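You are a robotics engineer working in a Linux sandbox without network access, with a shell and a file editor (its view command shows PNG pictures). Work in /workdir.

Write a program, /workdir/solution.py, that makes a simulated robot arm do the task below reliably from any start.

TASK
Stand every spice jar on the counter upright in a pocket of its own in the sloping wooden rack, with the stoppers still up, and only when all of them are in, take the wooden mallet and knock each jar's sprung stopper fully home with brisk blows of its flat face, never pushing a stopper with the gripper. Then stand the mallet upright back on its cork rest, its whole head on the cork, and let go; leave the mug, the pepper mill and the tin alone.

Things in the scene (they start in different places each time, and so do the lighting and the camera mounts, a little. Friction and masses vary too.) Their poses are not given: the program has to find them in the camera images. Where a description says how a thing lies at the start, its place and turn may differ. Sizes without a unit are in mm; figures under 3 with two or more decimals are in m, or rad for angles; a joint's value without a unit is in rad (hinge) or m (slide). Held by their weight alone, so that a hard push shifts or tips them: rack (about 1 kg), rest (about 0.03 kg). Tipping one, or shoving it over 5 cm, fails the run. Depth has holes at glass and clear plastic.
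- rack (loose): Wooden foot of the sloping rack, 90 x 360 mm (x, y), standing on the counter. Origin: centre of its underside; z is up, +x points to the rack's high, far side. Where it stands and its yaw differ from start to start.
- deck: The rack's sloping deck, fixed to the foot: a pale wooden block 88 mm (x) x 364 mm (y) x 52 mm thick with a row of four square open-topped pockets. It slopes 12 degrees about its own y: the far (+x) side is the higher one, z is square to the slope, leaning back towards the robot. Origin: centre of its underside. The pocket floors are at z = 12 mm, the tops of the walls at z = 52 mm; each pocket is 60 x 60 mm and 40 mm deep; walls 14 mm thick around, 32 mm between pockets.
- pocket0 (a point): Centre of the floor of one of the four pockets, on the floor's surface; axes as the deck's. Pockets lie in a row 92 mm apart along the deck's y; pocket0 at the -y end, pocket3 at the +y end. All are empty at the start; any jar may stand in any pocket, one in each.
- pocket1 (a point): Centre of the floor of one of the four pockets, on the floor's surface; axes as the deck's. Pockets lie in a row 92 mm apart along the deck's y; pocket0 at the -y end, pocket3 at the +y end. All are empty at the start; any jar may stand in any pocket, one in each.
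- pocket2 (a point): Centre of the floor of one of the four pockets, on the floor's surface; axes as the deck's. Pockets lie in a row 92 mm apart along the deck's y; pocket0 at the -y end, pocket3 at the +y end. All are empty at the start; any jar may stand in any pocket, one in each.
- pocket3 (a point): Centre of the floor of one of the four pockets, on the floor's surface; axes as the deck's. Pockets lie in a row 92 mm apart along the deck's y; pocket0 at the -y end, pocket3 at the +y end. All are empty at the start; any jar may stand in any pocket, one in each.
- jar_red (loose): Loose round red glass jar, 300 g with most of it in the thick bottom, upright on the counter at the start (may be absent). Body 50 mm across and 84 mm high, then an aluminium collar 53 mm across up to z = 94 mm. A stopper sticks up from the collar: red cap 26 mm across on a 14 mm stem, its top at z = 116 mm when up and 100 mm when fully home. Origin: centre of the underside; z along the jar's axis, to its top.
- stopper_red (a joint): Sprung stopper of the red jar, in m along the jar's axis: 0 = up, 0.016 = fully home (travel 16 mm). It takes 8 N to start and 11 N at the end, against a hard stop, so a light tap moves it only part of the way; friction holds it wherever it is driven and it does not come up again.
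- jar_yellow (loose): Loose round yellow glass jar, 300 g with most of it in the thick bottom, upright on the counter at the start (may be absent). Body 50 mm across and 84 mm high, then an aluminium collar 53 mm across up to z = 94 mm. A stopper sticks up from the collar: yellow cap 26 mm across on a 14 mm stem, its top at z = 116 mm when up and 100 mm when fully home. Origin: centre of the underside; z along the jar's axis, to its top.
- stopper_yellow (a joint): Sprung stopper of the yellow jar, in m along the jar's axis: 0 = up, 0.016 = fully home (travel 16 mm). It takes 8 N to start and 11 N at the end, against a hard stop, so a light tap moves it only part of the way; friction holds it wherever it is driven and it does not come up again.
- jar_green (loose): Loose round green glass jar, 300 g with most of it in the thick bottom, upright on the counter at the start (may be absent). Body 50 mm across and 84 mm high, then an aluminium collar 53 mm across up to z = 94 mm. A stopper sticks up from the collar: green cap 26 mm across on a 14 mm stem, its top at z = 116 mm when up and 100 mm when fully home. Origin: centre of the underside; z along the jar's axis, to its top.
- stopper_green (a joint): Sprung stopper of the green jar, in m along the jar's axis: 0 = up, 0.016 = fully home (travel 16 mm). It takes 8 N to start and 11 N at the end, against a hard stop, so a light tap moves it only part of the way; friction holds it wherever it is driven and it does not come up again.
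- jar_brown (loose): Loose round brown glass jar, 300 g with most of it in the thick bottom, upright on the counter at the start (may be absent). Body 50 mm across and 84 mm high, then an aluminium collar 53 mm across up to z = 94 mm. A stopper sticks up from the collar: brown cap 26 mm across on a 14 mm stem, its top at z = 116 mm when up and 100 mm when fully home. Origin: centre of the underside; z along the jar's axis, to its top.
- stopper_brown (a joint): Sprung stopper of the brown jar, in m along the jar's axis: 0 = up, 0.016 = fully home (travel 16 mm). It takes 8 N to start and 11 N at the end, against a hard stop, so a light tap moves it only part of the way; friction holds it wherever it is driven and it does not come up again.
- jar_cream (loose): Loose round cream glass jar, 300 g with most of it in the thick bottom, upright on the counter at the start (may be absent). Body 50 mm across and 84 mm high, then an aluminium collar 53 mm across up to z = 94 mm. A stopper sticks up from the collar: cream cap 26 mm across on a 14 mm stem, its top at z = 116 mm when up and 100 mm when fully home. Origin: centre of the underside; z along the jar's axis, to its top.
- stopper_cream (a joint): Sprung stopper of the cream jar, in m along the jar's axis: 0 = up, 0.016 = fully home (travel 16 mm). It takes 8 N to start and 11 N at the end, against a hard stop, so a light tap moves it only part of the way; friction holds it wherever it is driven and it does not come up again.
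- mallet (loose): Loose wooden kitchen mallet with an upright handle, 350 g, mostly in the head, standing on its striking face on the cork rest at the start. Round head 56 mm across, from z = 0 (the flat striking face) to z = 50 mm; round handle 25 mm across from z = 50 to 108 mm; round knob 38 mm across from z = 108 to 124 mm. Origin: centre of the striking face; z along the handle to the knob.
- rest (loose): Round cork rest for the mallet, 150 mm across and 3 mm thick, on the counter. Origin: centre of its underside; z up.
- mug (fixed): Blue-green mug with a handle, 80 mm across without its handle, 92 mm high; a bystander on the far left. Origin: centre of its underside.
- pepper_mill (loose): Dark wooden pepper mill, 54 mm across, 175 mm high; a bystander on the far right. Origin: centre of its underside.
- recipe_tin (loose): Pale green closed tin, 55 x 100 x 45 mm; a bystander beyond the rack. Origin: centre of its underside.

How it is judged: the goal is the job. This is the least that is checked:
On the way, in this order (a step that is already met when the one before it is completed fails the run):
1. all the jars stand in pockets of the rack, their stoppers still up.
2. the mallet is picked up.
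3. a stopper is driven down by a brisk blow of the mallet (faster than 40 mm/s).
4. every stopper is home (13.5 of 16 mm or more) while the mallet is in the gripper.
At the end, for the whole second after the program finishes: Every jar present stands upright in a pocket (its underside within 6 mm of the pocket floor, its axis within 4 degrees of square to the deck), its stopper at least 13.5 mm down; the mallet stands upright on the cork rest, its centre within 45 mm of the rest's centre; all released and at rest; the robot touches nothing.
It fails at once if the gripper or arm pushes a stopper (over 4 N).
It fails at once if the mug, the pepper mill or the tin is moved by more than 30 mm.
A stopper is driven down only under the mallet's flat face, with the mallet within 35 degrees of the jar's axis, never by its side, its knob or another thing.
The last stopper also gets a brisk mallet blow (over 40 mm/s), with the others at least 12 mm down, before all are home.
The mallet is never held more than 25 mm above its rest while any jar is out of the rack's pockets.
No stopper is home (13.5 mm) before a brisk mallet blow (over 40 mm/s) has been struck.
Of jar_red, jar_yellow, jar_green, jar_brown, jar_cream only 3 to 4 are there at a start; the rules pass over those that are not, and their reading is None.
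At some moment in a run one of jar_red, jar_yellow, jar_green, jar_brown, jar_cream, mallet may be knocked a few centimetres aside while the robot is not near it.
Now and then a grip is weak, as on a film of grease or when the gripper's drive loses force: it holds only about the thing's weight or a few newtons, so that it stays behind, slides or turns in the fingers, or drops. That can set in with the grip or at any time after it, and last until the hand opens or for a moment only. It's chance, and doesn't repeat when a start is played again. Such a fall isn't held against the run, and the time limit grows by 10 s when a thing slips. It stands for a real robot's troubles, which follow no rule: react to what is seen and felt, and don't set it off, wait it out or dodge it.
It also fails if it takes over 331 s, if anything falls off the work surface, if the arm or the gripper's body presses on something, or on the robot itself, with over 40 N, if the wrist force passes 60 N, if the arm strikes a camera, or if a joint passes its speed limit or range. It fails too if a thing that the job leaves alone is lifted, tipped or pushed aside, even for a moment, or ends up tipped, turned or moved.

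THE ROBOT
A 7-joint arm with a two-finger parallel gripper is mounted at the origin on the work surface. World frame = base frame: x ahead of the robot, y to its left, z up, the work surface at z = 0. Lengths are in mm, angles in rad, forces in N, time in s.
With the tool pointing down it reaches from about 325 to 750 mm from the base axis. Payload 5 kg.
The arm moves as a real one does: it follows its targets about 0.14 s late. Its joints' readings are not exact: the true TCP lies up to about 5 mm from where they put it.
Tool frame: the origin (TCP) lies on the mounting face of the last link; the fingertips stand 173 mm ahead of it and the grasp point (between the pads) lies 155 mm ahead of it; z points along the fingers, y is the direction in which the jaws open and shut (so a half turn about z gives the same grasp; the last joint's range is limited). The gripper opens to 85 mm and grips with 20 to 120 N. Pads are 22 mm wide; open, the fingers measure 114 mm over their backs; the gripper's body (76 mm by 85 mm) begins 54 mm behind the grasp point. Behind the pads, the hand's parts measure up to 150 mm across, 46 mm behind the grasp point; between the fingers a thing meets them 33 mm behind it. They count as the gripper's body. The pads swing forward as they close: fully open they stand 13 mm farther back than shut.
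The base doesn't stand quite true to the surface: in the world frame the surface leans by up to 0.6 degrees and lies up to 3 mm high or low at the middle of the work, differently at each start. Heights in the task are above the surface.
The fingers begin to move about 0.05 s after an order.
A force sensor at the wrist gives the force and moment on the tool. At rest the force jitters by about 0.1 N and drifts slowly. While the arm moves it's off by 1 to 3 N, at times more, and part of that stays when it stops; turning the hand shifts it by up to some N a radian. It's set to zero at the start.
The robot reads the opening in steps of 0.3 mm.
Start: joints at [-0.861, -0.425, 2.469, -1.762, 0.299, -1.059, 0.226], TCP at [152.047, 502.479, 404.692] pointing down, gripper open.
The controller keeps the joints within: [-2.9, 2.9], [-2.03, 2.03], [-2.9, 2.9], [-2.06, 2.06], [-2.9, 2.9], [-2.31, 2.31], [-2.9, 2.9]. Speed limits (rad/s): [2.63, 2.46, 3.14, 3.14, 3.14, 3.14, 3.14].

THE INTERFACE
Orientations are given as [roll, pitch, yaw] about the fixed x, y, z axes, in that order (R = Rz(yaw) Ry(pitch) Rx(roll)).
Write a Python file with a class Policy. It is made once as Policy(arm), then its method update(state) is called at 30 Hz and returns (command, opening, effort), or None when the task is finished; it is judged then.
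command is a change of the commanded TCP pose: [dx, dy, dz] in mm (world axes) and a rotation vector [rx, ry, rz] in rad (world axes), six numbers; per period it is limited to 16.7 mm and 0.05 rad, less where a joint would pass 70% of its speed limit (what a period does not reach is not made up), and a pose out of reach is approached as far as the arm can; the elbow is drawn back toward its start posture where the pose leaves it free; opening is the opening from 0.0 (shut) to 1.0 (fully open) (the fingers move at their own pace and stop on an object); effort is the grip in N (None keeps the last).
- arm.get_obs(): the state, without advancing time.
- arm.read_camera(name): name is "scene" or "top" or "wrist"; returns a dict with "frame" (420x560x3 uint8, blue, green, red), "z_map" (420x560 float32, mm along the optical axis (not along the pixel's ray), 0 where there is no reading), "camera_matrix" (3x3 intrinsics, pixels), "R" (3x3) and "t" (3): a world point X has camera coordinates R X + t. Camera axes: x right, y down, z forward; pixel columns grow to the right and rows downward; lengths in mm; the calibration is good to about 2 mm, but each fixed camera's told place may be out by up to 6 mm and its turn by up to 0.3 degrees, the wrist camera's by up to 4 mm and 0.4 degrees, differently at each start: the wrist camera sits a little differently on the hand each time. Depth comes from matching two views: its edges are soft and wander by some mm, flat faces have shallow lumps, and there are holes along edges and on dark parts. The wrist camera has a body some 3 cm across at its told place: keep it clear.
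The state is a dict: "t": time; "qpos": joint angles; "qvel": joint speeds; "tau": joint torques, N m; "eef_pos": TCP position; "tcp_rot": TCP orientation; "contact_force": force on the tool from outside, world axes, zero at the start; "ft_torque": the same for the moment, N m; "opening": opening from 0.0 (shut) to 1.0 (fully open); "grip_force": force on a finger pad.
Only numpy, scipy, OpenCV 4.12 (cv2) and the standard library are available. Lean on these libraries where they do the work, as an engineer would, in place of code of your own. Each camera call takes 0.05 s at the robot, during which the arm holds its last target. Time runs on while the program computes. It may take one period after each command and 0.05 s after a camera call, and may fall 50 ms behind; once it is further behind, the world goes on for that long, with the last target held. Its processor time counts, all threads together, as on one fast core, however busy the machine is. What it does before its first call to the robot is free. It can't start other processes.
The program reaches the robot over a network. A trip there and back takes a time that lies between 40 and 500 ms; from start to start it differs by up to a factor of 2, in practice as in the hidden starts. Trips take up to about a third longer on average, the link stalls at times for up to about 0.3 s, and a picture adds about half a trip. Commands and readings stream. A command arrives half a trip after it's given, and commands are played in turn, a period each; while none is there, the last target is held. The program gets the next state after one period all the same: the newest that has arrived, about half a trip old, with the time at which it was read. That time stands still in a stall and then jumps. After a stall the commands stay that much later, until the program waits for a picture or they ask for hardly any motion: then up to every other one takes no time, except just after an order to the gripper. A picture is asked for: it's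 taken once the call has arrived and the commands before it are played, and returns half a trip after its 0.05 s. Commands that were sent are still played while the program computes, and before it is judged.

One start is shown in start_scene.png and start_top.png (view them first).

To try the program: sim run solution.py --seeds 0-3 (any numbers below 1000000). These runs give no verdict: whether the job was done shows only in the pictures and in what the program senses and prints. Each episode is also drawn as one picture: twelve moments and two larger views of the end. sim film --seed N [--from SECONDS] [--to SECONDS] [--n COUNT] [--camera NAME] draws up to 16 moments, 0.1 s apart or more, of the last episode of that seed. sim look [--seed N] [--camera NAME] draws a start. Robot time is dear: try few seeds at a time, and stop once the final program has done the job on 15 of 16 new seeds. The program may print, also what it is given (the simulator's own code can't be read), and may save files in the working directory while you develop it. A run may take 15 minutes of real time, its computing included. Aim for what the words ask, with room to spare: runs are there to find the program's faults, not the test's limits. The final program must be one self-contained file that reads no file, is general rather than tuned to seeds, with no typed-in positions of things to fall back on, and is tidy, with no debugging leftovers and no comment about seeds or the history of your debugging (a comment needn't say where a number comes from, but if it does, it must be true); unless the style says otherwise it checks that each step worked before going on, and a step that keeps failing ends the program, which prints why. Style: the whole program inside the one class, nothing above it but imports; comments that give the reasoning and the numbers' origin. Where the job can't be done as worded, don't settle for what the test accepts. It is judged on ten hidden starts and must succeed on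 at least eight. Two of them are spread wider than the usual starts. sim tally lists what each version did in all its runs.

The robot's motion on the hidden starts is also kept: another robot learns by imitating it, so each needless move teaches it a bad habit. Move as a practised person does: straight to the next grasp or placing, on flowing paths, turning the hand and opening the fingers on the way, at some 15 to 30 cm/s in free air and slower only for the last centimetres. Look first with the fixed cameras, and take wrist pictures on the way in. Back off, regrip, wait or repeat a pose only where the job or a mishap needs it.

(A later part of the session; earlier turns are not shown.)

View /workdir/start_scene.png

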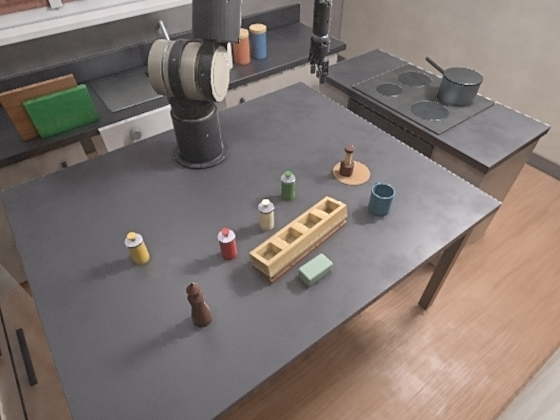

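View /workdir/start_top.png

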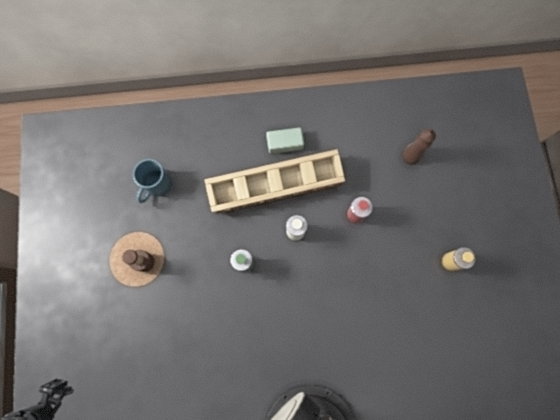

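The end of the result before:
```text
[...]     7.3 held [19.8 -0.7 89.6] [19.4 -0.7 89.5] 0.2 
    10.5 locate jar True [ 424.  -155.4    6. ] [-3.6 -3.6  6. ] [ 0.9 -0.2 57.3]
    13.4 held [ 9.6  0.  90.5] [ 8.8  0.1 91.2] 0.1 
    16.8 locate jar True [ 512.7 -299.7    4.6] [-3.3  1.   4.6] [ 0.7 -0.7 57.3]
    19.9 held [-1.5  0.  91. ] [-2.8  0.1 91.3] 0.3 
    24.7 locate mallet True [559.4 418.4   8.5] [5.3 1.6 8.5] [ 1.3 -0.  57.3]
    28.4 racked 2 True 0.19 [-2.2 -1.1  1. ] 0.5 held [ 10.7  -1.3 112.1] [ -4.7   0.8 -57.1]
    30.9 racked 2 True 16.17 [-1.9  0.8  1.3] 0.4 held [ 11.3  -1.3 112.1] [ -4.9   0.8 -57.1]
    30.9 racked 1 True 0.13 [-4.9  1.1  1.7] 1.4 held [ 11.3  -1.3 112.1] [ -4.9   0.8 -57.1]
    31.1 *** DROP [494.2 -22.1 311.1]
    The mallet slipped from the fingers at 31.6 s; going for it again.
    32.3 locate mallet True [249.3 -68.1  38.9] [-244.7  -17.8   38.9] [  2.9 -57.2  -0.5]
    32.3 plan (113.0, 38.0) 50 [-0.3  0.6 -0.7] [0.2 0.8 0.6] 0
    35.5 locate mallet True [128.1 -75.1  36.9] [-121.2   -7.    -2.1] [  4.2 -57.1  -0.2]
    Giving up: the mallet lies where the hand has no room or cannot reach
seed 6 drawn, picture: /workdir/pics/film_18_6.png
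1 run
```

```bash
cd /workdir/dev; python3 qs.py 19325 4.5 8 5; python3 blows.py 19325 17693; cat > dbg2.py <<'E'
from off import *
L,P=load('../data/r220158_19325.pkl')
d={'obs':L[0][1],'wrist':P[0][1],'top':P[1][1]};p=Policy(Arm(d));p._calibrate_wrist_camera();p._survey()
print(p.rack.centre,Ro.from_matrix(p.rack.rot).as_euler('ZYX',degrees=True))
for n,k,o in P:
    if 6<o['t']<8 or 13<o['t']<14:
        d['wrist']=k;p.state=o;print(p._fit_rack(p._view('wrist')),p.rack.centre,Ro.from_matrix(p.rack.rot).as_euler('ZYX',degrees=True))
E
python3 dbg2.py; cd ..;  sim run dev/wrap.py --seeds 10-13 > dev/o.txt; grep -v "rack True\|racked . True [01]\.\| held \[.*\] [01].[0-9] $" dev/o.txt
```

```text
4.58 rack_jar/pick/follow [443. -37. 110.] [ 0. -1. 26.] z [-0.24  0.01 -0.97] x [ 0.97 -0.05 -0.24] [-2.21 -0.87  2.27 -1.81  0.77 -1.12 -0.26] [-0. -1.  0.] 74
4.75 rack_jar/pick/follow [443. -37. 101.] [-2. -3. 12.] z [-0.24  0.01 -0.97] x [ 0.97 -0.05 -0.24] [-2.24 -0.9   2.32 -1.82  0.78 -1.07 -0.26] [-0. -1. -0.] 74
4.92 rack_jar/pick/follow [443. -37.  97.] [-1. -3.  5.] z [-0.24  0.01 -0.97] x [ 0.97 -0.05 -0.24] [-2.25 -0.9   2.35 -1.83  0.79 -1.04 -0.26] [ 0. -0. -0.] 74
5.08 rack_jar/pick/wait [443. -37.  97.] [-0. -1.  1.] z [-0.24  0.01 -0.97] x [ 0.97 -0.05 -0.24] [-2.26 -0.9   2.37 -1.83  0.78 -1.03 -0.25] [ 0. -0. -0.] 74
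5.25 rack_jar/pick/wait [443. -37.  97.] [-0. -1.  0.] z [-0.24  0.01 -0.97] x [ 0.97 -0.05 -0.24] [-2.26 -0.89  2.39 -1.83  0.77 -1.02 -0.24] [-0. -0. -0.] 62
5.42 rack_jar/pick/wait [443. -37.  97.] [-0. -1.  0.] z [-0.24  0.01 -0.97] x [ 0.97 -0.05 -0.24] [-2.27 -0.89  2.4  -1.83  0.76 -1.01 -0.23] [ 2.  2. 16.] 52
5.58 put_down/travel/follow [443. -37. 102.] [-0. -1. -5.] z [-0.24  0.01 -0.97] x [ 0.97 -0.05 -0.24] [-2.27 -0.88  2.41 -1.83  0.75 -1.01 -0.22] [ 1.  1. 10.] 52
5.75 put_down/travel/follow [443. -37. 124.] [ -0.  -2. -25.] z [-0.24  0.01 -0.97] x [ 0.97 -0.05 -0.24] [-2.27 -0.87  2.41 -1.83  0.74 -1.01 -0.2 ] [-0. -0. -4.] 51
5.92 put_down/travel/follow [445. -36. 156.] [ -4.  -5. -40.] z [-0.24  0.01 -0.97] x [ 0.97 -0.05 -0.24] [-2.26 -0.84  2.39 -1.83  0.71 -1.04 -0.18] [-0. -1. -5.] 51
6.08 put_down/travel/follow [463. -23. 176.] [-19. -15. -27.] z [-0.18  0.01 -0.98] x [ 0.98 -0.05 -0.18] [-2.23 -0.77  2.35 -1.82  0.66 -1.1  -0.15] [-1. -1. -1.] 51
6.25 put_down/travel/follow [492.  -4. 183.] [-33. -25. -10.] z [-0.08  0.   -1.  ] x [ 1.   -0.05 -0.08] [-2.18 -0.72  2.31 -1.81  0.63 -1.11 -0.11] [-2. -1. -2.] 51
6.42 put_down/travel/follow [515.  12. 183.] [-30. -22.  -1.] z [-0.02  0.   -1.  ] x [ 1.   -0.05 -0.02] [-2.12 -0.68  2.28 -1.82  0.63 -1.04 -0.07] [ 0.  0. -3.] 51
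6.58 put_down/travel/follow [524.  18. 183.] [-15.  -9.   3.] z [-0.01  0.   -1.  ] x [ 1.   -0.05 -0.01] [-2.07 -0.67  2.27 -1.82  0.63 -0.99 -0.04] [-0.  0. -4.] 51
6.87 put_down/travel/follow [524.  18. 183.] [-2. -4. -3.] z [-0.01  0.   -1.  ] x [ 1.   -0.05 -0.01] [-2.09 -0.69  2.3  -1.79  0.62 -0.97 -0.  ] [ 0. -1. -4.] 51
7.03 put_down/travel/follow [523.  18. 186.] [ 1. -3. -4.] z [ 0.02 -0.   -1.  ] x [ 1.   -0.05  0.02] [-2.09 -0.69  2.3  -1.79  0.62 -0.97  0.  ] [-0.  0. -3.] 51
7.20 put_down/travel/follow [521.  17. 190.] [ 2. -4. -6.] z [ 0.07 -0.01 -1.  ] x [ 1.   -0.05  0.08] [-2.06 -0.66  2.29 -1.83  0.6  -0.92  0.01] [ 0. -1. -4.] 51
7.55 pocket/put_down/follow [521.  17. 190.] [1. 2. 1.] z [ 0.08 -0.01 -1.  ] x [ 1.   -0.05  0.08] [-1.97 -0.61  2.24 -1.91  0.6  -0.84  0.02] [ 0. -0. -4.] 51
7.72 pocket/put_down/follow [519.  17. 181.] [ 1. -3.  7.] z [ 0.08 -0.01 -1.  ] x [ 1.   -0.05  0.08] [-1.98 -0.62  2.24 -1.91  0.6  -0.84  0.02] [ 0. -0. -3.] 51
7.88 pocket/put_down/follow [522.  17. 166.] [-3. -2. 17.] z [ 0.08 -0.01 -1.  ] x [ 1.   -0.05  0.08] [-1.98 -0.62  2.25 -1.92  0.61 -0.82  0.01] [-0. -0. -2.] 51
28.4 v [127. 112.  92.  72.  53.  35.  21.  11.   7.   3.   2.   2.   2.] F [ 8.  8.  8.  9.  9. 10. 10. 10. 10. 10. 11. 11. 10. 11. 11. 10.] q4 -2.02
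30.9 v [ 54.  72.  84.  65.  25. -16. -42. -52. -54.] F [4. 4. 3. 2. 2. 3. 3. 4. 4.] q4 -1.99
79.0 v [122. 102.  83.  62.  44.  28.  14.   3.  -2.  -1.  -1.  -0.  -0.] F [ 8.  8.  9.  9. 10. 10. 21. 22. 16. 12. 11. 11. 10. 10. 10.  9.] q4 -1.51
81.5 v [123. 104.  84.  64.  46.  32.  21.  14.   7.   3.   1.  -0.  -1.] F [ 8.  9.  9. 10. 10. 11. 11. 15. 22. 25. 25. 23. 21. 21. 22. 23.] q4 -1.59
84.0 v [135. 114.  93.  71.  52.  36.  24.  15.   9.   5.   4.   2.   1.] F [ 9.  9.  9. 10. 11. 11. 11. 11. 12. 14. 17. 19. 21. 22. 23. 22.] q4 -1.62
86.4 v [142. 121.  99.  79.  59.  41.  29.  19.  12.   7.   6.   4.   3.] F [ 4.  7.  8.  9. 10. 10.  9. 10. 10. 10. 11. 10. 11. 12. 14. 16.] q4 -1.59
[546.28 -28.69  69.44] [ -2.59 -12.     0.2 ]
True [547.19 -30.77  77.84] [ -2.98 -15.24   1.  ]
True [546.07 -30.47  82.08] [ -2.8  -11.31   0.02]
True [545.07 -30.3   81.97] [ -2.92 -11.36   0.06]
seed 10: ran (51.53 s, 0.47 s of it while the program computed)
  peaks (forces smoothed over 0.04 s; joint_speed as a share of its limit): {'wrist_N': 24.78, 'joint_speed': 0.37}
  printed:
    /workdir/data/r220263_20462.pkl
    4.0 locate jar True [455.1 116.5   0.2] [-4.6 -1.6  0.2] [ 0.7 -0.4 57.3]
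    10.8 locate jar True [536.1  18.4  -0.9] [-5.6 -2.1 -0.9] [ 0.7 -0.4 57.3]
    18.4 locate jar True [ 460.3 -400.6   -1.1] [-1.1 -6.8 -1.1] [ 0.5  0.4 57.3]
    26.0 locate mallet True [584.  334.1   2.5] [ 2.3 -2.2  2.5] [ 0.2  0.6 57.3]
    30.3 racked 3 True -0.01 [ 4.1 -1.4 -0.9] 0.7 held [-21.   -0.  115.2] [ 10.    0.2 -56.4]
    34.2 locate mallet True [587.5 315.8   2.3] [-0.1  0.4  0.5] [ 1.1 -0.4 57.3]
    39.9 racked 3 True 16.13 [ 3.5  0.6 -0.3] 0.7 held [ -2.2   0.2 113.2] [  1.6  -0.  -57.3]
    42.3 racked 2 True 16.54 [-6.1  3.  -0.1] 0.9 held [ -2.2   0.2 113.2] [  1.6   0.  -57.3]
    45.5 racked 0 True 16.16 [-3.5  3.1 -0.7] 0.3 held [ -1.8   0.2 113.2] [  1.5  -0.  -57.3]
    50.1 locate mallet True [585.2 313.    2.4] [-1.2 -0.5  0.1] [ 1.4  0.  57.3]
    Done: 3 jars racked, their stoppers home, the mallet on its rest.
seed 11: ran (54.46 s, 0.45 s of it while the program computed)
  peaks (forces smoothed over 0.04 s; joint_speed as a share of its limit): {'wrist_N': 20.14, 'joint_speed': 0.4}
  printed:
    /workdir/data/r220264_20461.pkl
    3.0 locate jar True [431.3 219.1  -5. ] [ 4.7 -3.1 -5. ] [-0.2  0.7 57.3]
    9.6 locate jar True [426.4  31.6  -3.7] [ 1.4 -1.  -3.7] [-0.1  0.7 57.3]
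    17.0 locate jar True [ 401.5 -317.7   -3.5] [ 4.2  0.2 -3.5] [ 0.  -0.1 57.3]
    22.4 plan (91.0, 53.0) 35 [-0.1 -0.6 -0.8] [ 0.2  0.8 -0.6] 0
    25.8 locate jar True [ 499.9 -439.7   -1.3] [ 5.9 -6.3 -1.3] [-0.4  0.2 57.3]
    33.8 locate mallet True [493.7 339.9  -2.5] [ 3.5 -4.8  0.5] [-0.4  1.1 57.3]
    40.7 racked 3 True 15.73 [-3.2  0.2 -0.8] 0.9 held [ -2.7  -0.3 113.5] [  1.7   0.3 -57.3]
    43.1 racked 2 True 15.9 [ 2.6  4.  -0.5] 2.0 held [ -2.8  -0.3 113.5] [  1.8   0.4 -57.3]
    45.6 racked 1 True 16.46 [-2.7 -0.5 -0.7] 0.9 held [ -2.8  -0.4 113.5] [  1.8   0.3 -57.3]
    48.2 racked 0 True 16.1 [-4.2  1.6 -0.3] 0.1 held [ -2.8  -0.4 113.5] [  1.8   0.3 -57.3]
    53.0 locate mallet True [497.6 353.7  -2.7] [-0.5  0.1  0.1] [ 0.2  0.8 57.3]
    Done: 4 jars racked, their stoppers home, the mallet on its rest.
seed 12: ran (43.05 s, 0.27 s of it while the program computed)
  peaks (forces smoothed over 0.04 s; joint_speed as a share of its limit): {'wrist_N': 30.42, 'joint_speed': 0.34}
  printed:
    /workdir/data/r220264_20460.pkl
    3.2 locate jar True [477.9 177.8   2. ] [ 1.4 -7.   2. ] [ 0.1  0.3 57.3]
    9.3 locate jar True [532.   19.6   3.6] [ 1.  -3.8  3.6] [-0.1  0.2 57.3]
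    15.7 locate jar True [ 574.2 -199.8    4.4] [ 3.3 -6.7  4.4] [-0.1  0.1 57.3]
    23.1 locate mallet True [495.7 372.6   4.4] [ 2.  -5.2  4.4] [ 0.   0.4 57.3]
    28.9 racked 3 True 16.09 [-2.9  4.   0.2] 0.4 held [ -2.2   0.5 113.7] [  1.4  -0.2 -57.3]
    32.0 racked 1 True 16.49 [0.3 2.5 0.7] 0.2 held [ -2.2   0.1 113.7] [  1.5  -0.  -57.3]
    34.5 racked 0 True 14.97 [6.7 5.9 0.2] 0.5 held [ -2.4   0.4 113.7] [  1.5  -0.1 -57.3]
    37.1 racked 0 True 15.51 [6.  6.2 0.2] 0.8 held [ -2.5   0.4 113.7] [  1.6  -0.1 -57.3]
    41.6 locate mallet True [497.2 393.8   4.4] [ 0.2  0.1 -0.1] [ 0.1  0.6 57.3]
    Done: 3 jars racked, their stoppers home, the mallet on its rest.
seed 13: ran (43.91 s, 0.3 s of it while the program computed)
  peaks (forces smoothed over 0.04 s; joint_speed as a share of its limit): {'wrist_N': 25.76, 'joint_speed': 0.52}
  printed:
    /workdir/data/r220264_20466.pkl
    4.2 locate jar True [483.3 -43.3   2.5] [ -7.  -10.9   2.5] [ 0.6  0.1 57.3]
    10.9 locate jar True [ 367.6 -229.2    2.8] [ -9.5 -10.6   2.8] [ 0.9  0.2 57.3]
    16.2 plan (91.0, 53.0) 28 [-0.4 -0.3 -0.9] [ 0.7  0.6 -0.5] 0
    18.5 locate jar True [ 357.1 -368.2    1.9] [-9.9 -9.2  1.9] [ 0.2 -0.2 57.3]
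    26.7 locate mallet True [492.  322.1   6.5] [-4.9 -4.7  6.5] [ 0.3  0.8 57.3]
    33.1 racked 2 True 16.46 [-2.6 -6.7  0.6] 1.4 held [ -0.9  -0.3 113.4] [  1.3   0.3 -57.3]
    35.5 racked 1 True 16.3 [-3.5 -5.3  1.1] 1.6 held [ -1.1  -0.4 113.3] [  1.4   0.3 -57.3]
    38.0 racked 0 True 16.05 [-2.2 -4.   1.8] 0.6 held [ -1.1  -0.5 113.4] [  1.5   0.3 -57.3]
    42.5 locate mallet True [477.8 338.4   6.6] [-0.9 -1.6 -0. ] [ 0.8  0.5 57.3]
    Done: 3 jars racked, their stoppers home, the mallet on its rest.
seed 10 drawn, picture: /workdir/pics/film_22_10.png
seed 11 drawn, picture: /workdir/pics/film_22_11.png
seed 12 drawn, picture: /workdir/pics/film_22_12.png
seed 13 drawn, picture: /workdir/pics/film_22_13.png
4 run
```

```bash
cd /workdir/dev; cat > ev.py <<'E'
import sys,glob,itertools
from tr import *
ims=[]
for f in sys.argv[1:]:
    L,P=load(glob.glob('../data/r*'+f+'*.pkl')[-1]);print(f)
    X=np.array([pose(l[1])[0] for l in L]);T=np.array([l[1]['t'] for l in L]);F=np.array([l[1]['contact_force'] for l in L]);i=0
    for tag,g in itertools.groupby(l[0] for l in L):
        n=len(list(g));j=min(i+n+6,len(L)-1)
        if tag.endswith('put_down/follow'):print('  %.1f'%T[i],tag[:25],'dF %.1f'%np.linalg.norm(F[i:j]-F[i],axis=1).max(),'lat err %.1f'%max(np.linalg.norm(np.cross(x-L[i+n-1][2],[-.208*('pocket' in tag),0,.98])) for x in X[i:j] if x[2]-L[i+n-1][2][2]<(42 if 'pocket' in tag else 5)))
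        i+=n
    im=np.full((560,1800,3),255,'u1');v=np.linalg.norm(X[3:]-X[:-3],axis=1)/np.maximum(T[3:]-T[:-3],1e-3)
    cv2.polylines(im,[np.c_[T[1:-2]*22+10,540-v*.7].astype('i4')],False,(200,0,0),1)
    for s in(0,150,300):cv2.line(im,(0,int(540-s*.7)),(1800,int(540-s*.7)),(180,180,180))
    cv2.polylines(im,[np.c_[500-X[:,1]*.9,310-(X[:,2]-60)*1.1].astype('i4')],False,(0,0,200),1)
    cv2.polylines(im,[np.c_[1400-X[:,1]*.7,500-X[:,0]*.7].astype('i4')],False,(0,120,0),1);ims.append(im)
cv2.imwrite('../pics/a.png',np.vstack(ims[:3]))
E
python3 ev.py 20461 20460 20466 20462; python3 blows.py 20460; grep "rack True\| held \[.*\] [01].[0-9] $" o.txt
```

View /workdir/pics/a.png

```text
20461
  6.4 rack_jar/put_in_pocket/pu dF 1.9 lat err 2.3
  12.8 rack_jar/put_in_pocket/pu dF 1.3 lat err 2.7
  20.8 rack_jar/put_in_pocket/pu dF 1.7 lat err 2.8
  29.3 rack_jar/put_in_pocket/pu dF 2.1 lat err 1.6
  50.9 use_mallet/put_on_counter dF 1.5 lat err 1.1
20460
  6.2 rack_jar/put_in_pocket/pu dF 1.6 lat err 2.2
  12.4 rack_jar/put_in_pocket/pu dF 1.7 lat err 3.1
  18.8 rack_jar/put_in_pocket/pu dF 2.4 lat err 2.4
  39.4 use_mallet/put_on_counter dF 1.9 lat err 1.1
20466
  7.2 rack_jar/put_in_pocket/pu dF 2.0 lat err 3.8
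  14.6 rack_jar/put_in_pocket/pu dF 3.6 lat err 2.4
  22.2 rack_jar/put_in_pocket/pu dF 2.3 lat err 3.8
  40.4 use_mallet/put_on_counter dF 4.0 lat err 2.8
20462
  7.1 rack_jar/put_in_pocket/pu dF 1.9 lat err 2.7
  14.0 rack_jar/put_in_pocket/pu dF 3.0 lat err 1.9
  21.8 rack_jar/put_in_pocket/pu dF 5.0 lat err 1.7
  31.9 use_mallet/put_on_counter dF 2.1 lat err 1.2
  48.0 use_mallet/put_on_counter dF 2.4 lat err 1.5
26.4 v [119. 101.  82.  65.  46.  31.  18.   9.   5.   2.   1.   1.   0.] F [ 8.  9.  9.  9. 10. 10. 11. 11. 11. 11. 11. 11. 11. 11. 10.  7.] q4 -1.61
28.9 v [115. 102.  86.  70.  54.  40.  27.  17.   8.   2.   1.   2.   1.] F [ 8.  8.  8.  9. 10. 10. 10. 20. 27. 30. 31. 33. 34. 35. 32. 28.] q4 -1.86
32.0 v [124. 105.  87.  68.  53.  39.  27.  18.  12.   7.   5.   3.   2.] F [ 8.  9.  9.  9. 10. 10. 10. 11. 11. 11. 11. 11. 11. 11. 11. 11.] q4 -1.86
34.5 v [ 10.   4.   3.   3.   2.   1.   0.   0.   1.  -0.  -3.  -9. -20.] F [10. 10. 11. 10. 11. 11. 11. 11. 11.  7.  0. -0. -1.] q4 -1.86
    0.0 rack True [674.9 -25.4  69.9] [-3.3  0.5  1.9] -7.76
    7.1 held [10.   0.  90.5] [ 7.9 -0.2 91. ] 0.5 
    7.1 rack True [671.2 -28.5  73.5] [-3.8 -3.1  3.6] -8.07
    14.0 held [-1.2  0.  91. ] [-1.4  0.  91.7] 0.3 
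    14.0 rack True [670.9 -29.1  73.9] [-0.3 -0.7  0.4] -8.17
    21.8 held [31.9  0.  85.2] [32.9 -0.8 85.6] 0.8 
    21.8 rack True [671.6 -31.2  74.8] [ 0.7 -2.1  1. ] -8.5
    0.0 rack True [588.6 -82.7  69.3] [-4.1  2.4  1.1] -11.03
    6.4 held [11.4  0.  90.3] [10.3  0.2 90.9] 0.6 
    6.4 rack True [591.7 -85.2  73.7] [ 3.1 -2.4  4.3] -10.79
    12.8 held [22.4  0.  88.2] [21.2 -0.1 89.4] 0.5 
    12.8 rack True [591.7 -83.7  73.3] [ 0.1  1.5 -0.4] -10.75
    20.8 held [-0.1 -0.  91. ] [-0.1  0.5 92. ] 0.6 
    20.8 rack True [592.2 -82.7  72.3] [ 0.5  1.  -0.9] -10.82
    29.3 held [52.   0.  74.7] [51.6  0.3 76.5] 0.5 
    29.3 rack True [592.4 -86.9  74.1] [ 0.2 -4.2  1.8] -10.63
    0.0 rack True [632.5  62.6  70.5] [-0.3 -1.3  2.3] -7.68
    6.2 held [10.9  0.  90.3] [10.2 -0.4 91.5] 0.3 
    6.2 rack True [634.7  57.1  79.9] [ 2.2 -5.5  9.5] -7.29
    12.4 held [ 0.2 -0.  91. ] [-1.4  0.  91.9] 0.9 
    12.4 rack True [634.   56.9  81.1] [-0.7 -0.2  1.1] -7.56
    18.8 held [ 0.2 -0.  91. ] [-0.7  0.2 92. ] 0.8 
    18.8 rack True [633.6  55.2  81.2] [-0.3 -1.8  0.2] -7.52
    0.0 rack True [598.5  30.6  70.4] [-2.5 -0.   1. ] -5.17
    7.2 held [10.2  0.  90.4] [ 9.1 -0.2 91.5] 0.3 
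    7.2 rack True [590.8  24.   78.9] [-7.8 -6.7  8.5] -5.71
    14.6 held [20.7 -0.  88.6] [20.1 -0.5 89.7] 0.3 
    14.6 rack True [591.7  25.6  79. ] [1.  1.6 0.2] -5.7
    22.2 held [42.7 -0.  80.4] [42.9  0.  80.7] 0.3 
    22.2 rack True [590.6  26.5  78.9] [-1.1  0.9 -0.1] -5.28
```

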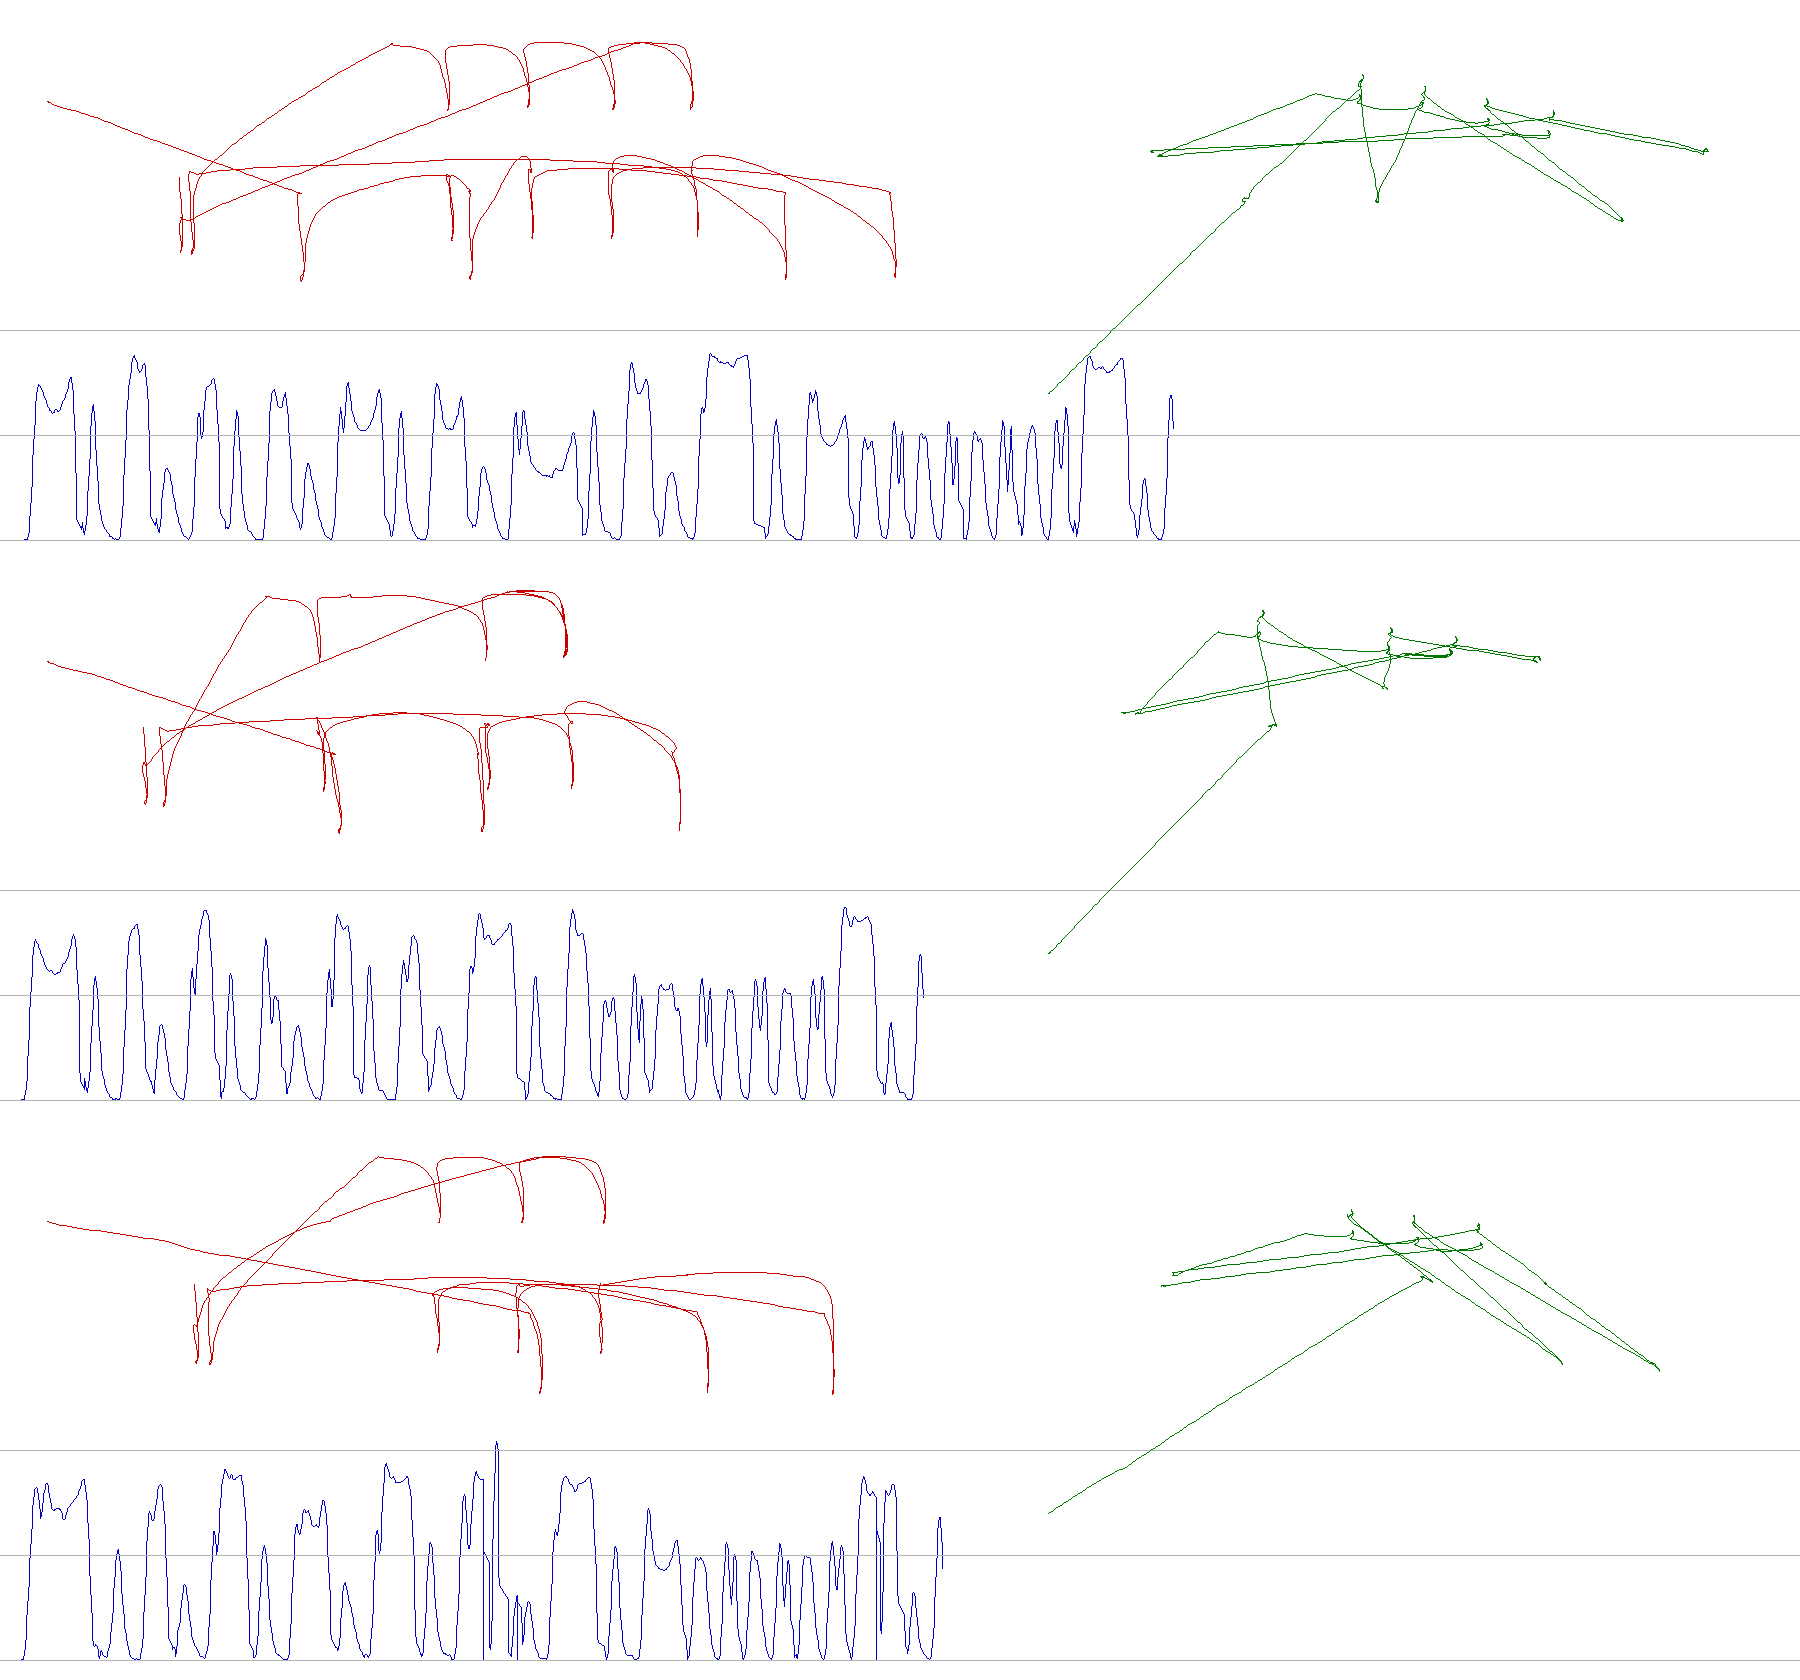

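```bash
cd /workdir; PYTHONPATH=dev python3 - <<'E'
from ed import *
between("        for band in (12, 5, tolerance / 2):","        # Each ray that",'''        for band in (20, 20, 6, 3, 2) if fine else (15, 15, 8):
            local = (points - centre) @ rot
            rim = local[(np.abs(local[:, 2]) < band) & (np.abs(local[:, :2]) < self.DECK_HALF + 8).all(axis=1)]
            if len(rim) < 150 or np.ptp(rim[:, 0]) < 60 or np.ptp(rim[:, 1]) < 80:
                return False
            # The height is settled first. Only the wrist camera can improve on the known slope.
            if band > 6:
                centre = centre + np.percentile(rim[:, 2], 60) * rot[:, 2]
            else:
                a, b, c = np.linalg.lstsq(np.c_[rim[:, :2], np.ones(len(rim))], rim[:, 2], rcond=None)[0]
                centre, rot = centre + c * rot[:, 2], rot @ Rotation.from_rotvec([b, -a, 0]).as_matrix()
        if abs(self._angle(rot[:, 2], self.UP) - self.SLOPE) > np.radians(2.5):
            return False

''')
rep(', method="lm", ftol=1e-3, diff_step=None)',', method="lm", ftol=1e-3)')
rep("self.follow_through = 1.1 ","self.follow_through = 1.3 ")
rep("if self.peak_force > 25:","if self.peak_force > 32:")
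rep("min(self.follow_through, 1.5)","min(self.follow_through, 1.6)")
between("    def _travel","    def _follow",'''    def _travel(self, goal, rot, opening=None):
        """Moves on the shortest arc that keeps clear of everything, turning on the way."""
        (direction, rise), self.exit = self.exit, (self.UP, 0.0)
        distance = np.linalg.norm(goal - self.pos)
        turn = Rotation.from_matrix(rot @ self.rot.T).as_rotvec()
        if distance < 1 and np.linalg.norm(turn) < 0.01:
            return
        # An arc is a straight start and a curve that leaves it smoothly and may drop onto the goal.
        arcs = []
        for extra, bulge, drop in itertools.product((0, 35, 70, 110, 160), (0.15, 0.35), (0, 45, 90, 150)):
            corner = self.pos + (rise + extra) * direction
            lead = bulge * min(distance, 300) if rise + extra else 0
            curve = self._bezier(corner, corner + lead * direction, goal + drop * self.UP, goal)
            arcs.append((rise + extra, np.vstack([self.pos, curve])))

        best = np.inf, None, None
        for straight, path in sorted(arcs, key=lambda arc: self._lengths(arc[1])[-1]):
            lengths = self._lengths(path) + 1e-6
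            span = min(straight / lengths[-1], 0.6), 1
            rots = Rotation.from_rotvec(np.outer(self._ease(lengths / lengths[-1], span), turn)).as_matrix() @ self.rot
            room = self._clearance(path[1:], rots[1:], self.opening, self.held, carrying=self.held is not None)
            # 20 mm of room is wanted, or as much as there is at the two ends, which cannot be helped.
            lack = np.max(np.minimum(20, np.minimum(room[-1], np.maximum(room[0], 5)) - 2) - room)
            if lack <= 0 or lack < best[0] - 2:
                best = lack, path, span
            if lack <= 0:
                break
        yield from self._follow(best[1], rot, turn=best[2], taper=(45, 5.0), opening=opening)

''')
rep("self.POCKET_DEPTH + 25)","self.POCKET_DEPTH + 28)")
rep("speed = 90 if","speed = 80 if")
rep("            above = end + (hover - 17) * up\n            path = np.vstack([self._bezier(self.pos, self.pos, above + 6 * up, above), end])","            above = end + (hover - 13) * up     # lined up by here, while still clear of a rim\n            path = np.vstack([self._bezier(self.pos, self.pos, above + 6 * up, above), end])")
rep("turn=(0, 0.3), speed=speed","turn=(0, 0.25), speed=speed")
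save()
E
cd dev; python3 dbg2.py; cat > cap2.py <<'E'
import pickle,os
class Policy:
    def __init__(s, arm):
        d={'obs':arm.get_obs()}
        for c in ('wrist','top'):d[c]=arm.read_camera(c)
        f='/workdir/data/c%d.pkl'%os.getpid();pickle.dump(d,open(f,'wb'));print(f)
    def update(s,st):return None
E
cd ..; sim run dev/cap2.py --seeds 100-123 | grep -c ran; cd dev; cat > surv.py <<'E'
from off import *
ims=[]
for f in sorted(glob.glob('../data/c*.pkl')):
    d=pickle.load(open(f,'rb'));d['scene']=d['top'];p=Policy(Arm(d));p._calibrate_wrist_camera();im=d['top']['frame'].copy()
    try:
        p._survey();k=d['top']
        def px(X):x=k['camera_matrix']@(k['R']@X+k['t']);return tuple((x[:2]/x[2]).astype(int))
        for j in p.jars:cv2.circle(im,px(j.base+[0,0,116]),14,(0,255,0),1)
        cv2.circle(im,px(p.mallet.base+[0,0,127]),12,(0,0,255),1);cv2.circle(im,px(np.r_[p.cork,3]),28,(255,0,0),1)
        for i in range(4):cv2.circle(im,px(p._pocket_floor(i)+[0,0,40]),3,(255,0,255),-1)
        o=[]
        for j in p.jars:
            try:R=p._plan_grasp(j,[]);o.append((*j.base[:2].round().astype(int).tolist(),round(57.3*p._angle(-R[:,2],p.UP))))
            except p.Failure:o.append((*j.base[:2].round().tolist(),'X'))
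        print(f[-9:],p.mount_error[1].round(1),p.rack.centre.round(),round(57.3*np.arctan2(p.rack.rot[1,0],p.rack.rot[0,0])),p.mallet.base[:2].round(),o)
    except p.Failure as e:print(f,e)
    ims.append(im[70:340,60:520])
sheet(ims,'../pics/a.png',4)
E
python3 surv.py
```

View /workdir/pics/a.png

```text
[545.26 -28.72  73.29] [ -2.37 -12.     0.16]
True [546.44 -30.6   81.94] [ -2.88 -11.31   0.03]
True [546.16 -30.09  82.11] [ -2.93 -11.27   0.04]
True [545.26 -30.08  81.98] [ -2.93 -11.49   0.05]
24
26285.pkl -1.0 [652.  66.  73.] -11 [379. 292.] [(533, 255, 0), (525, 43, 7), (458, -331, 35)]
26286.pkl -1.1 [652. -28.  73.] -5 [550. 275.] [(563, 134, 0), (511, -139, 14), (542.0, -441.0, 'X')]
26287.pkl -0.2 [541.  82.  74.] 2 [529. 352.] [(397, 264, 7), (443, -40, 14), (492, -226, 28), (492.0, -439.0, 'X')]
26288.pkl 1.4 [667.  74.  73.] 7 [475. 255.] [(425, 104, 14), (464, -135, 21), (587, -153, 7), (547.0, -451.0, 'X')]
26637.pkl -1.5 [596. 103.  74.] -8 [450. 272.] [(407, 150, 14), (445, 2, 14), (524, -185, 14)]
26640.pkl 3.3 [565.   7.  73.] 0 [542. 436.] [(366, 263, 14), (465, 60, 7), (458, -270, 35), (502.0, -462.0, 'X')]
26643.pkl 0.2 [ 569. -169.   74.] -1 [468. 410.] [(497, 89, 7), (474, -1, 21), (396.0, -272.0, 'X'), (528.0, -441.0, 'X')]
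26646.pkl 0.7 [548. -76.  73.] 6 [563. 349.] [(373, 291, 7), (423, 17, 14), (395.0, -305.0, 'X')]
26914.pkl -1.0 [579. -18.  74.] -3 [341. 336.] [(468, 196, 7), (463, -82, 14), (515, -269, 28), (440.0, -389.0, 'X')]
26992.pkl 3.1 [669. -78.  74.] -4 [514. 377.] [(395, 213, 14), (487, -32, 7), (560, -92, 7), (416, -227, 35)]
26995.pkl -0.4 [603. -22.  73.] 0 [501. 338.] [(508, -18, 7), (433, -180, 28), (513, -311, 28), (419.0, -443.0, 'X')]
26998.pkl 0.4 [651. -34.  72.] 3 [513. 404.] [(502, 89, 7), (468, -19, 7), (508, -212, 21), (516.0, -471.0, 'X')]
27110.pkl 1.7 [631. 137.  74.] -10 [526. 386.] [(506, 85, 7), (578, -171, 7), (360.0, -301.0, 'X'), (507.0, -386.0, 'X')]
27344.pkl -0.5 [ 522. -140.   73.] 3 [442. 365.] [(427, 164, 14), (498, 100, 21), (423.0, -302.0, 'X')]
27347.pkl -0.4 [ 642. -121.   73.] 5 [505. 449.] [(365, 273, 7), (453, -47, 14), (502, -228, 21), (416.0, -426.0, 'X')]
27349.pkl -0.5 [596.  20.  74.] 7 [354. 279.] [(505, -29, 7), (511, -162, 14), (380.0, -266.0, 'X')]
27441.pkl -2.7 [646. 154.  74.] 10 [532. 426.] [(552, 84, 0), (588, -102, 7), (413.0, -455.0, 'X')]
27696.pkl -0.5 [664.  45.  73.] -3 [480. 375.] [(562, 124, 0), (486, -33, 7), (547, -303, 28)]
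27697.pkl -1.7 [624.  42.  73.] -7 [529. 434.] [(445, 203, 7), (520, 109, 7), (518, -31, 7)]
27702.pkl 0.6 [565.  50.  74.] -8 [537. 394.] [(482, 280, 0), (434, -33, 14), (448, -168, 21)]
27814.pkl -2.3 [ 620. -170.   74.] 4 [413. 314.] [(484, 214, 7), (549, 91, 14), (506, -128, 28), (358.0, -253.0, 'X')]
28048.pkl 1.8 [623. -98.  73.] 2 [409. 458.] [(528, 201, 0), (425, 61, 14), (488, -316, 35), (514.0, -448.0, 'X')]
28051.pkl 0.3 [573. -65.  73.] -7 [404. 256.] [(577, 215, 0), (397, -200, 35), (356.0, -303.0, 'X')]
28054.pkl -1.0 [655.  58.  73.] -7 [560. 384.] [(427, 61, 14), (424, -120, 21), (446.0, -321.0, 'X')]
```

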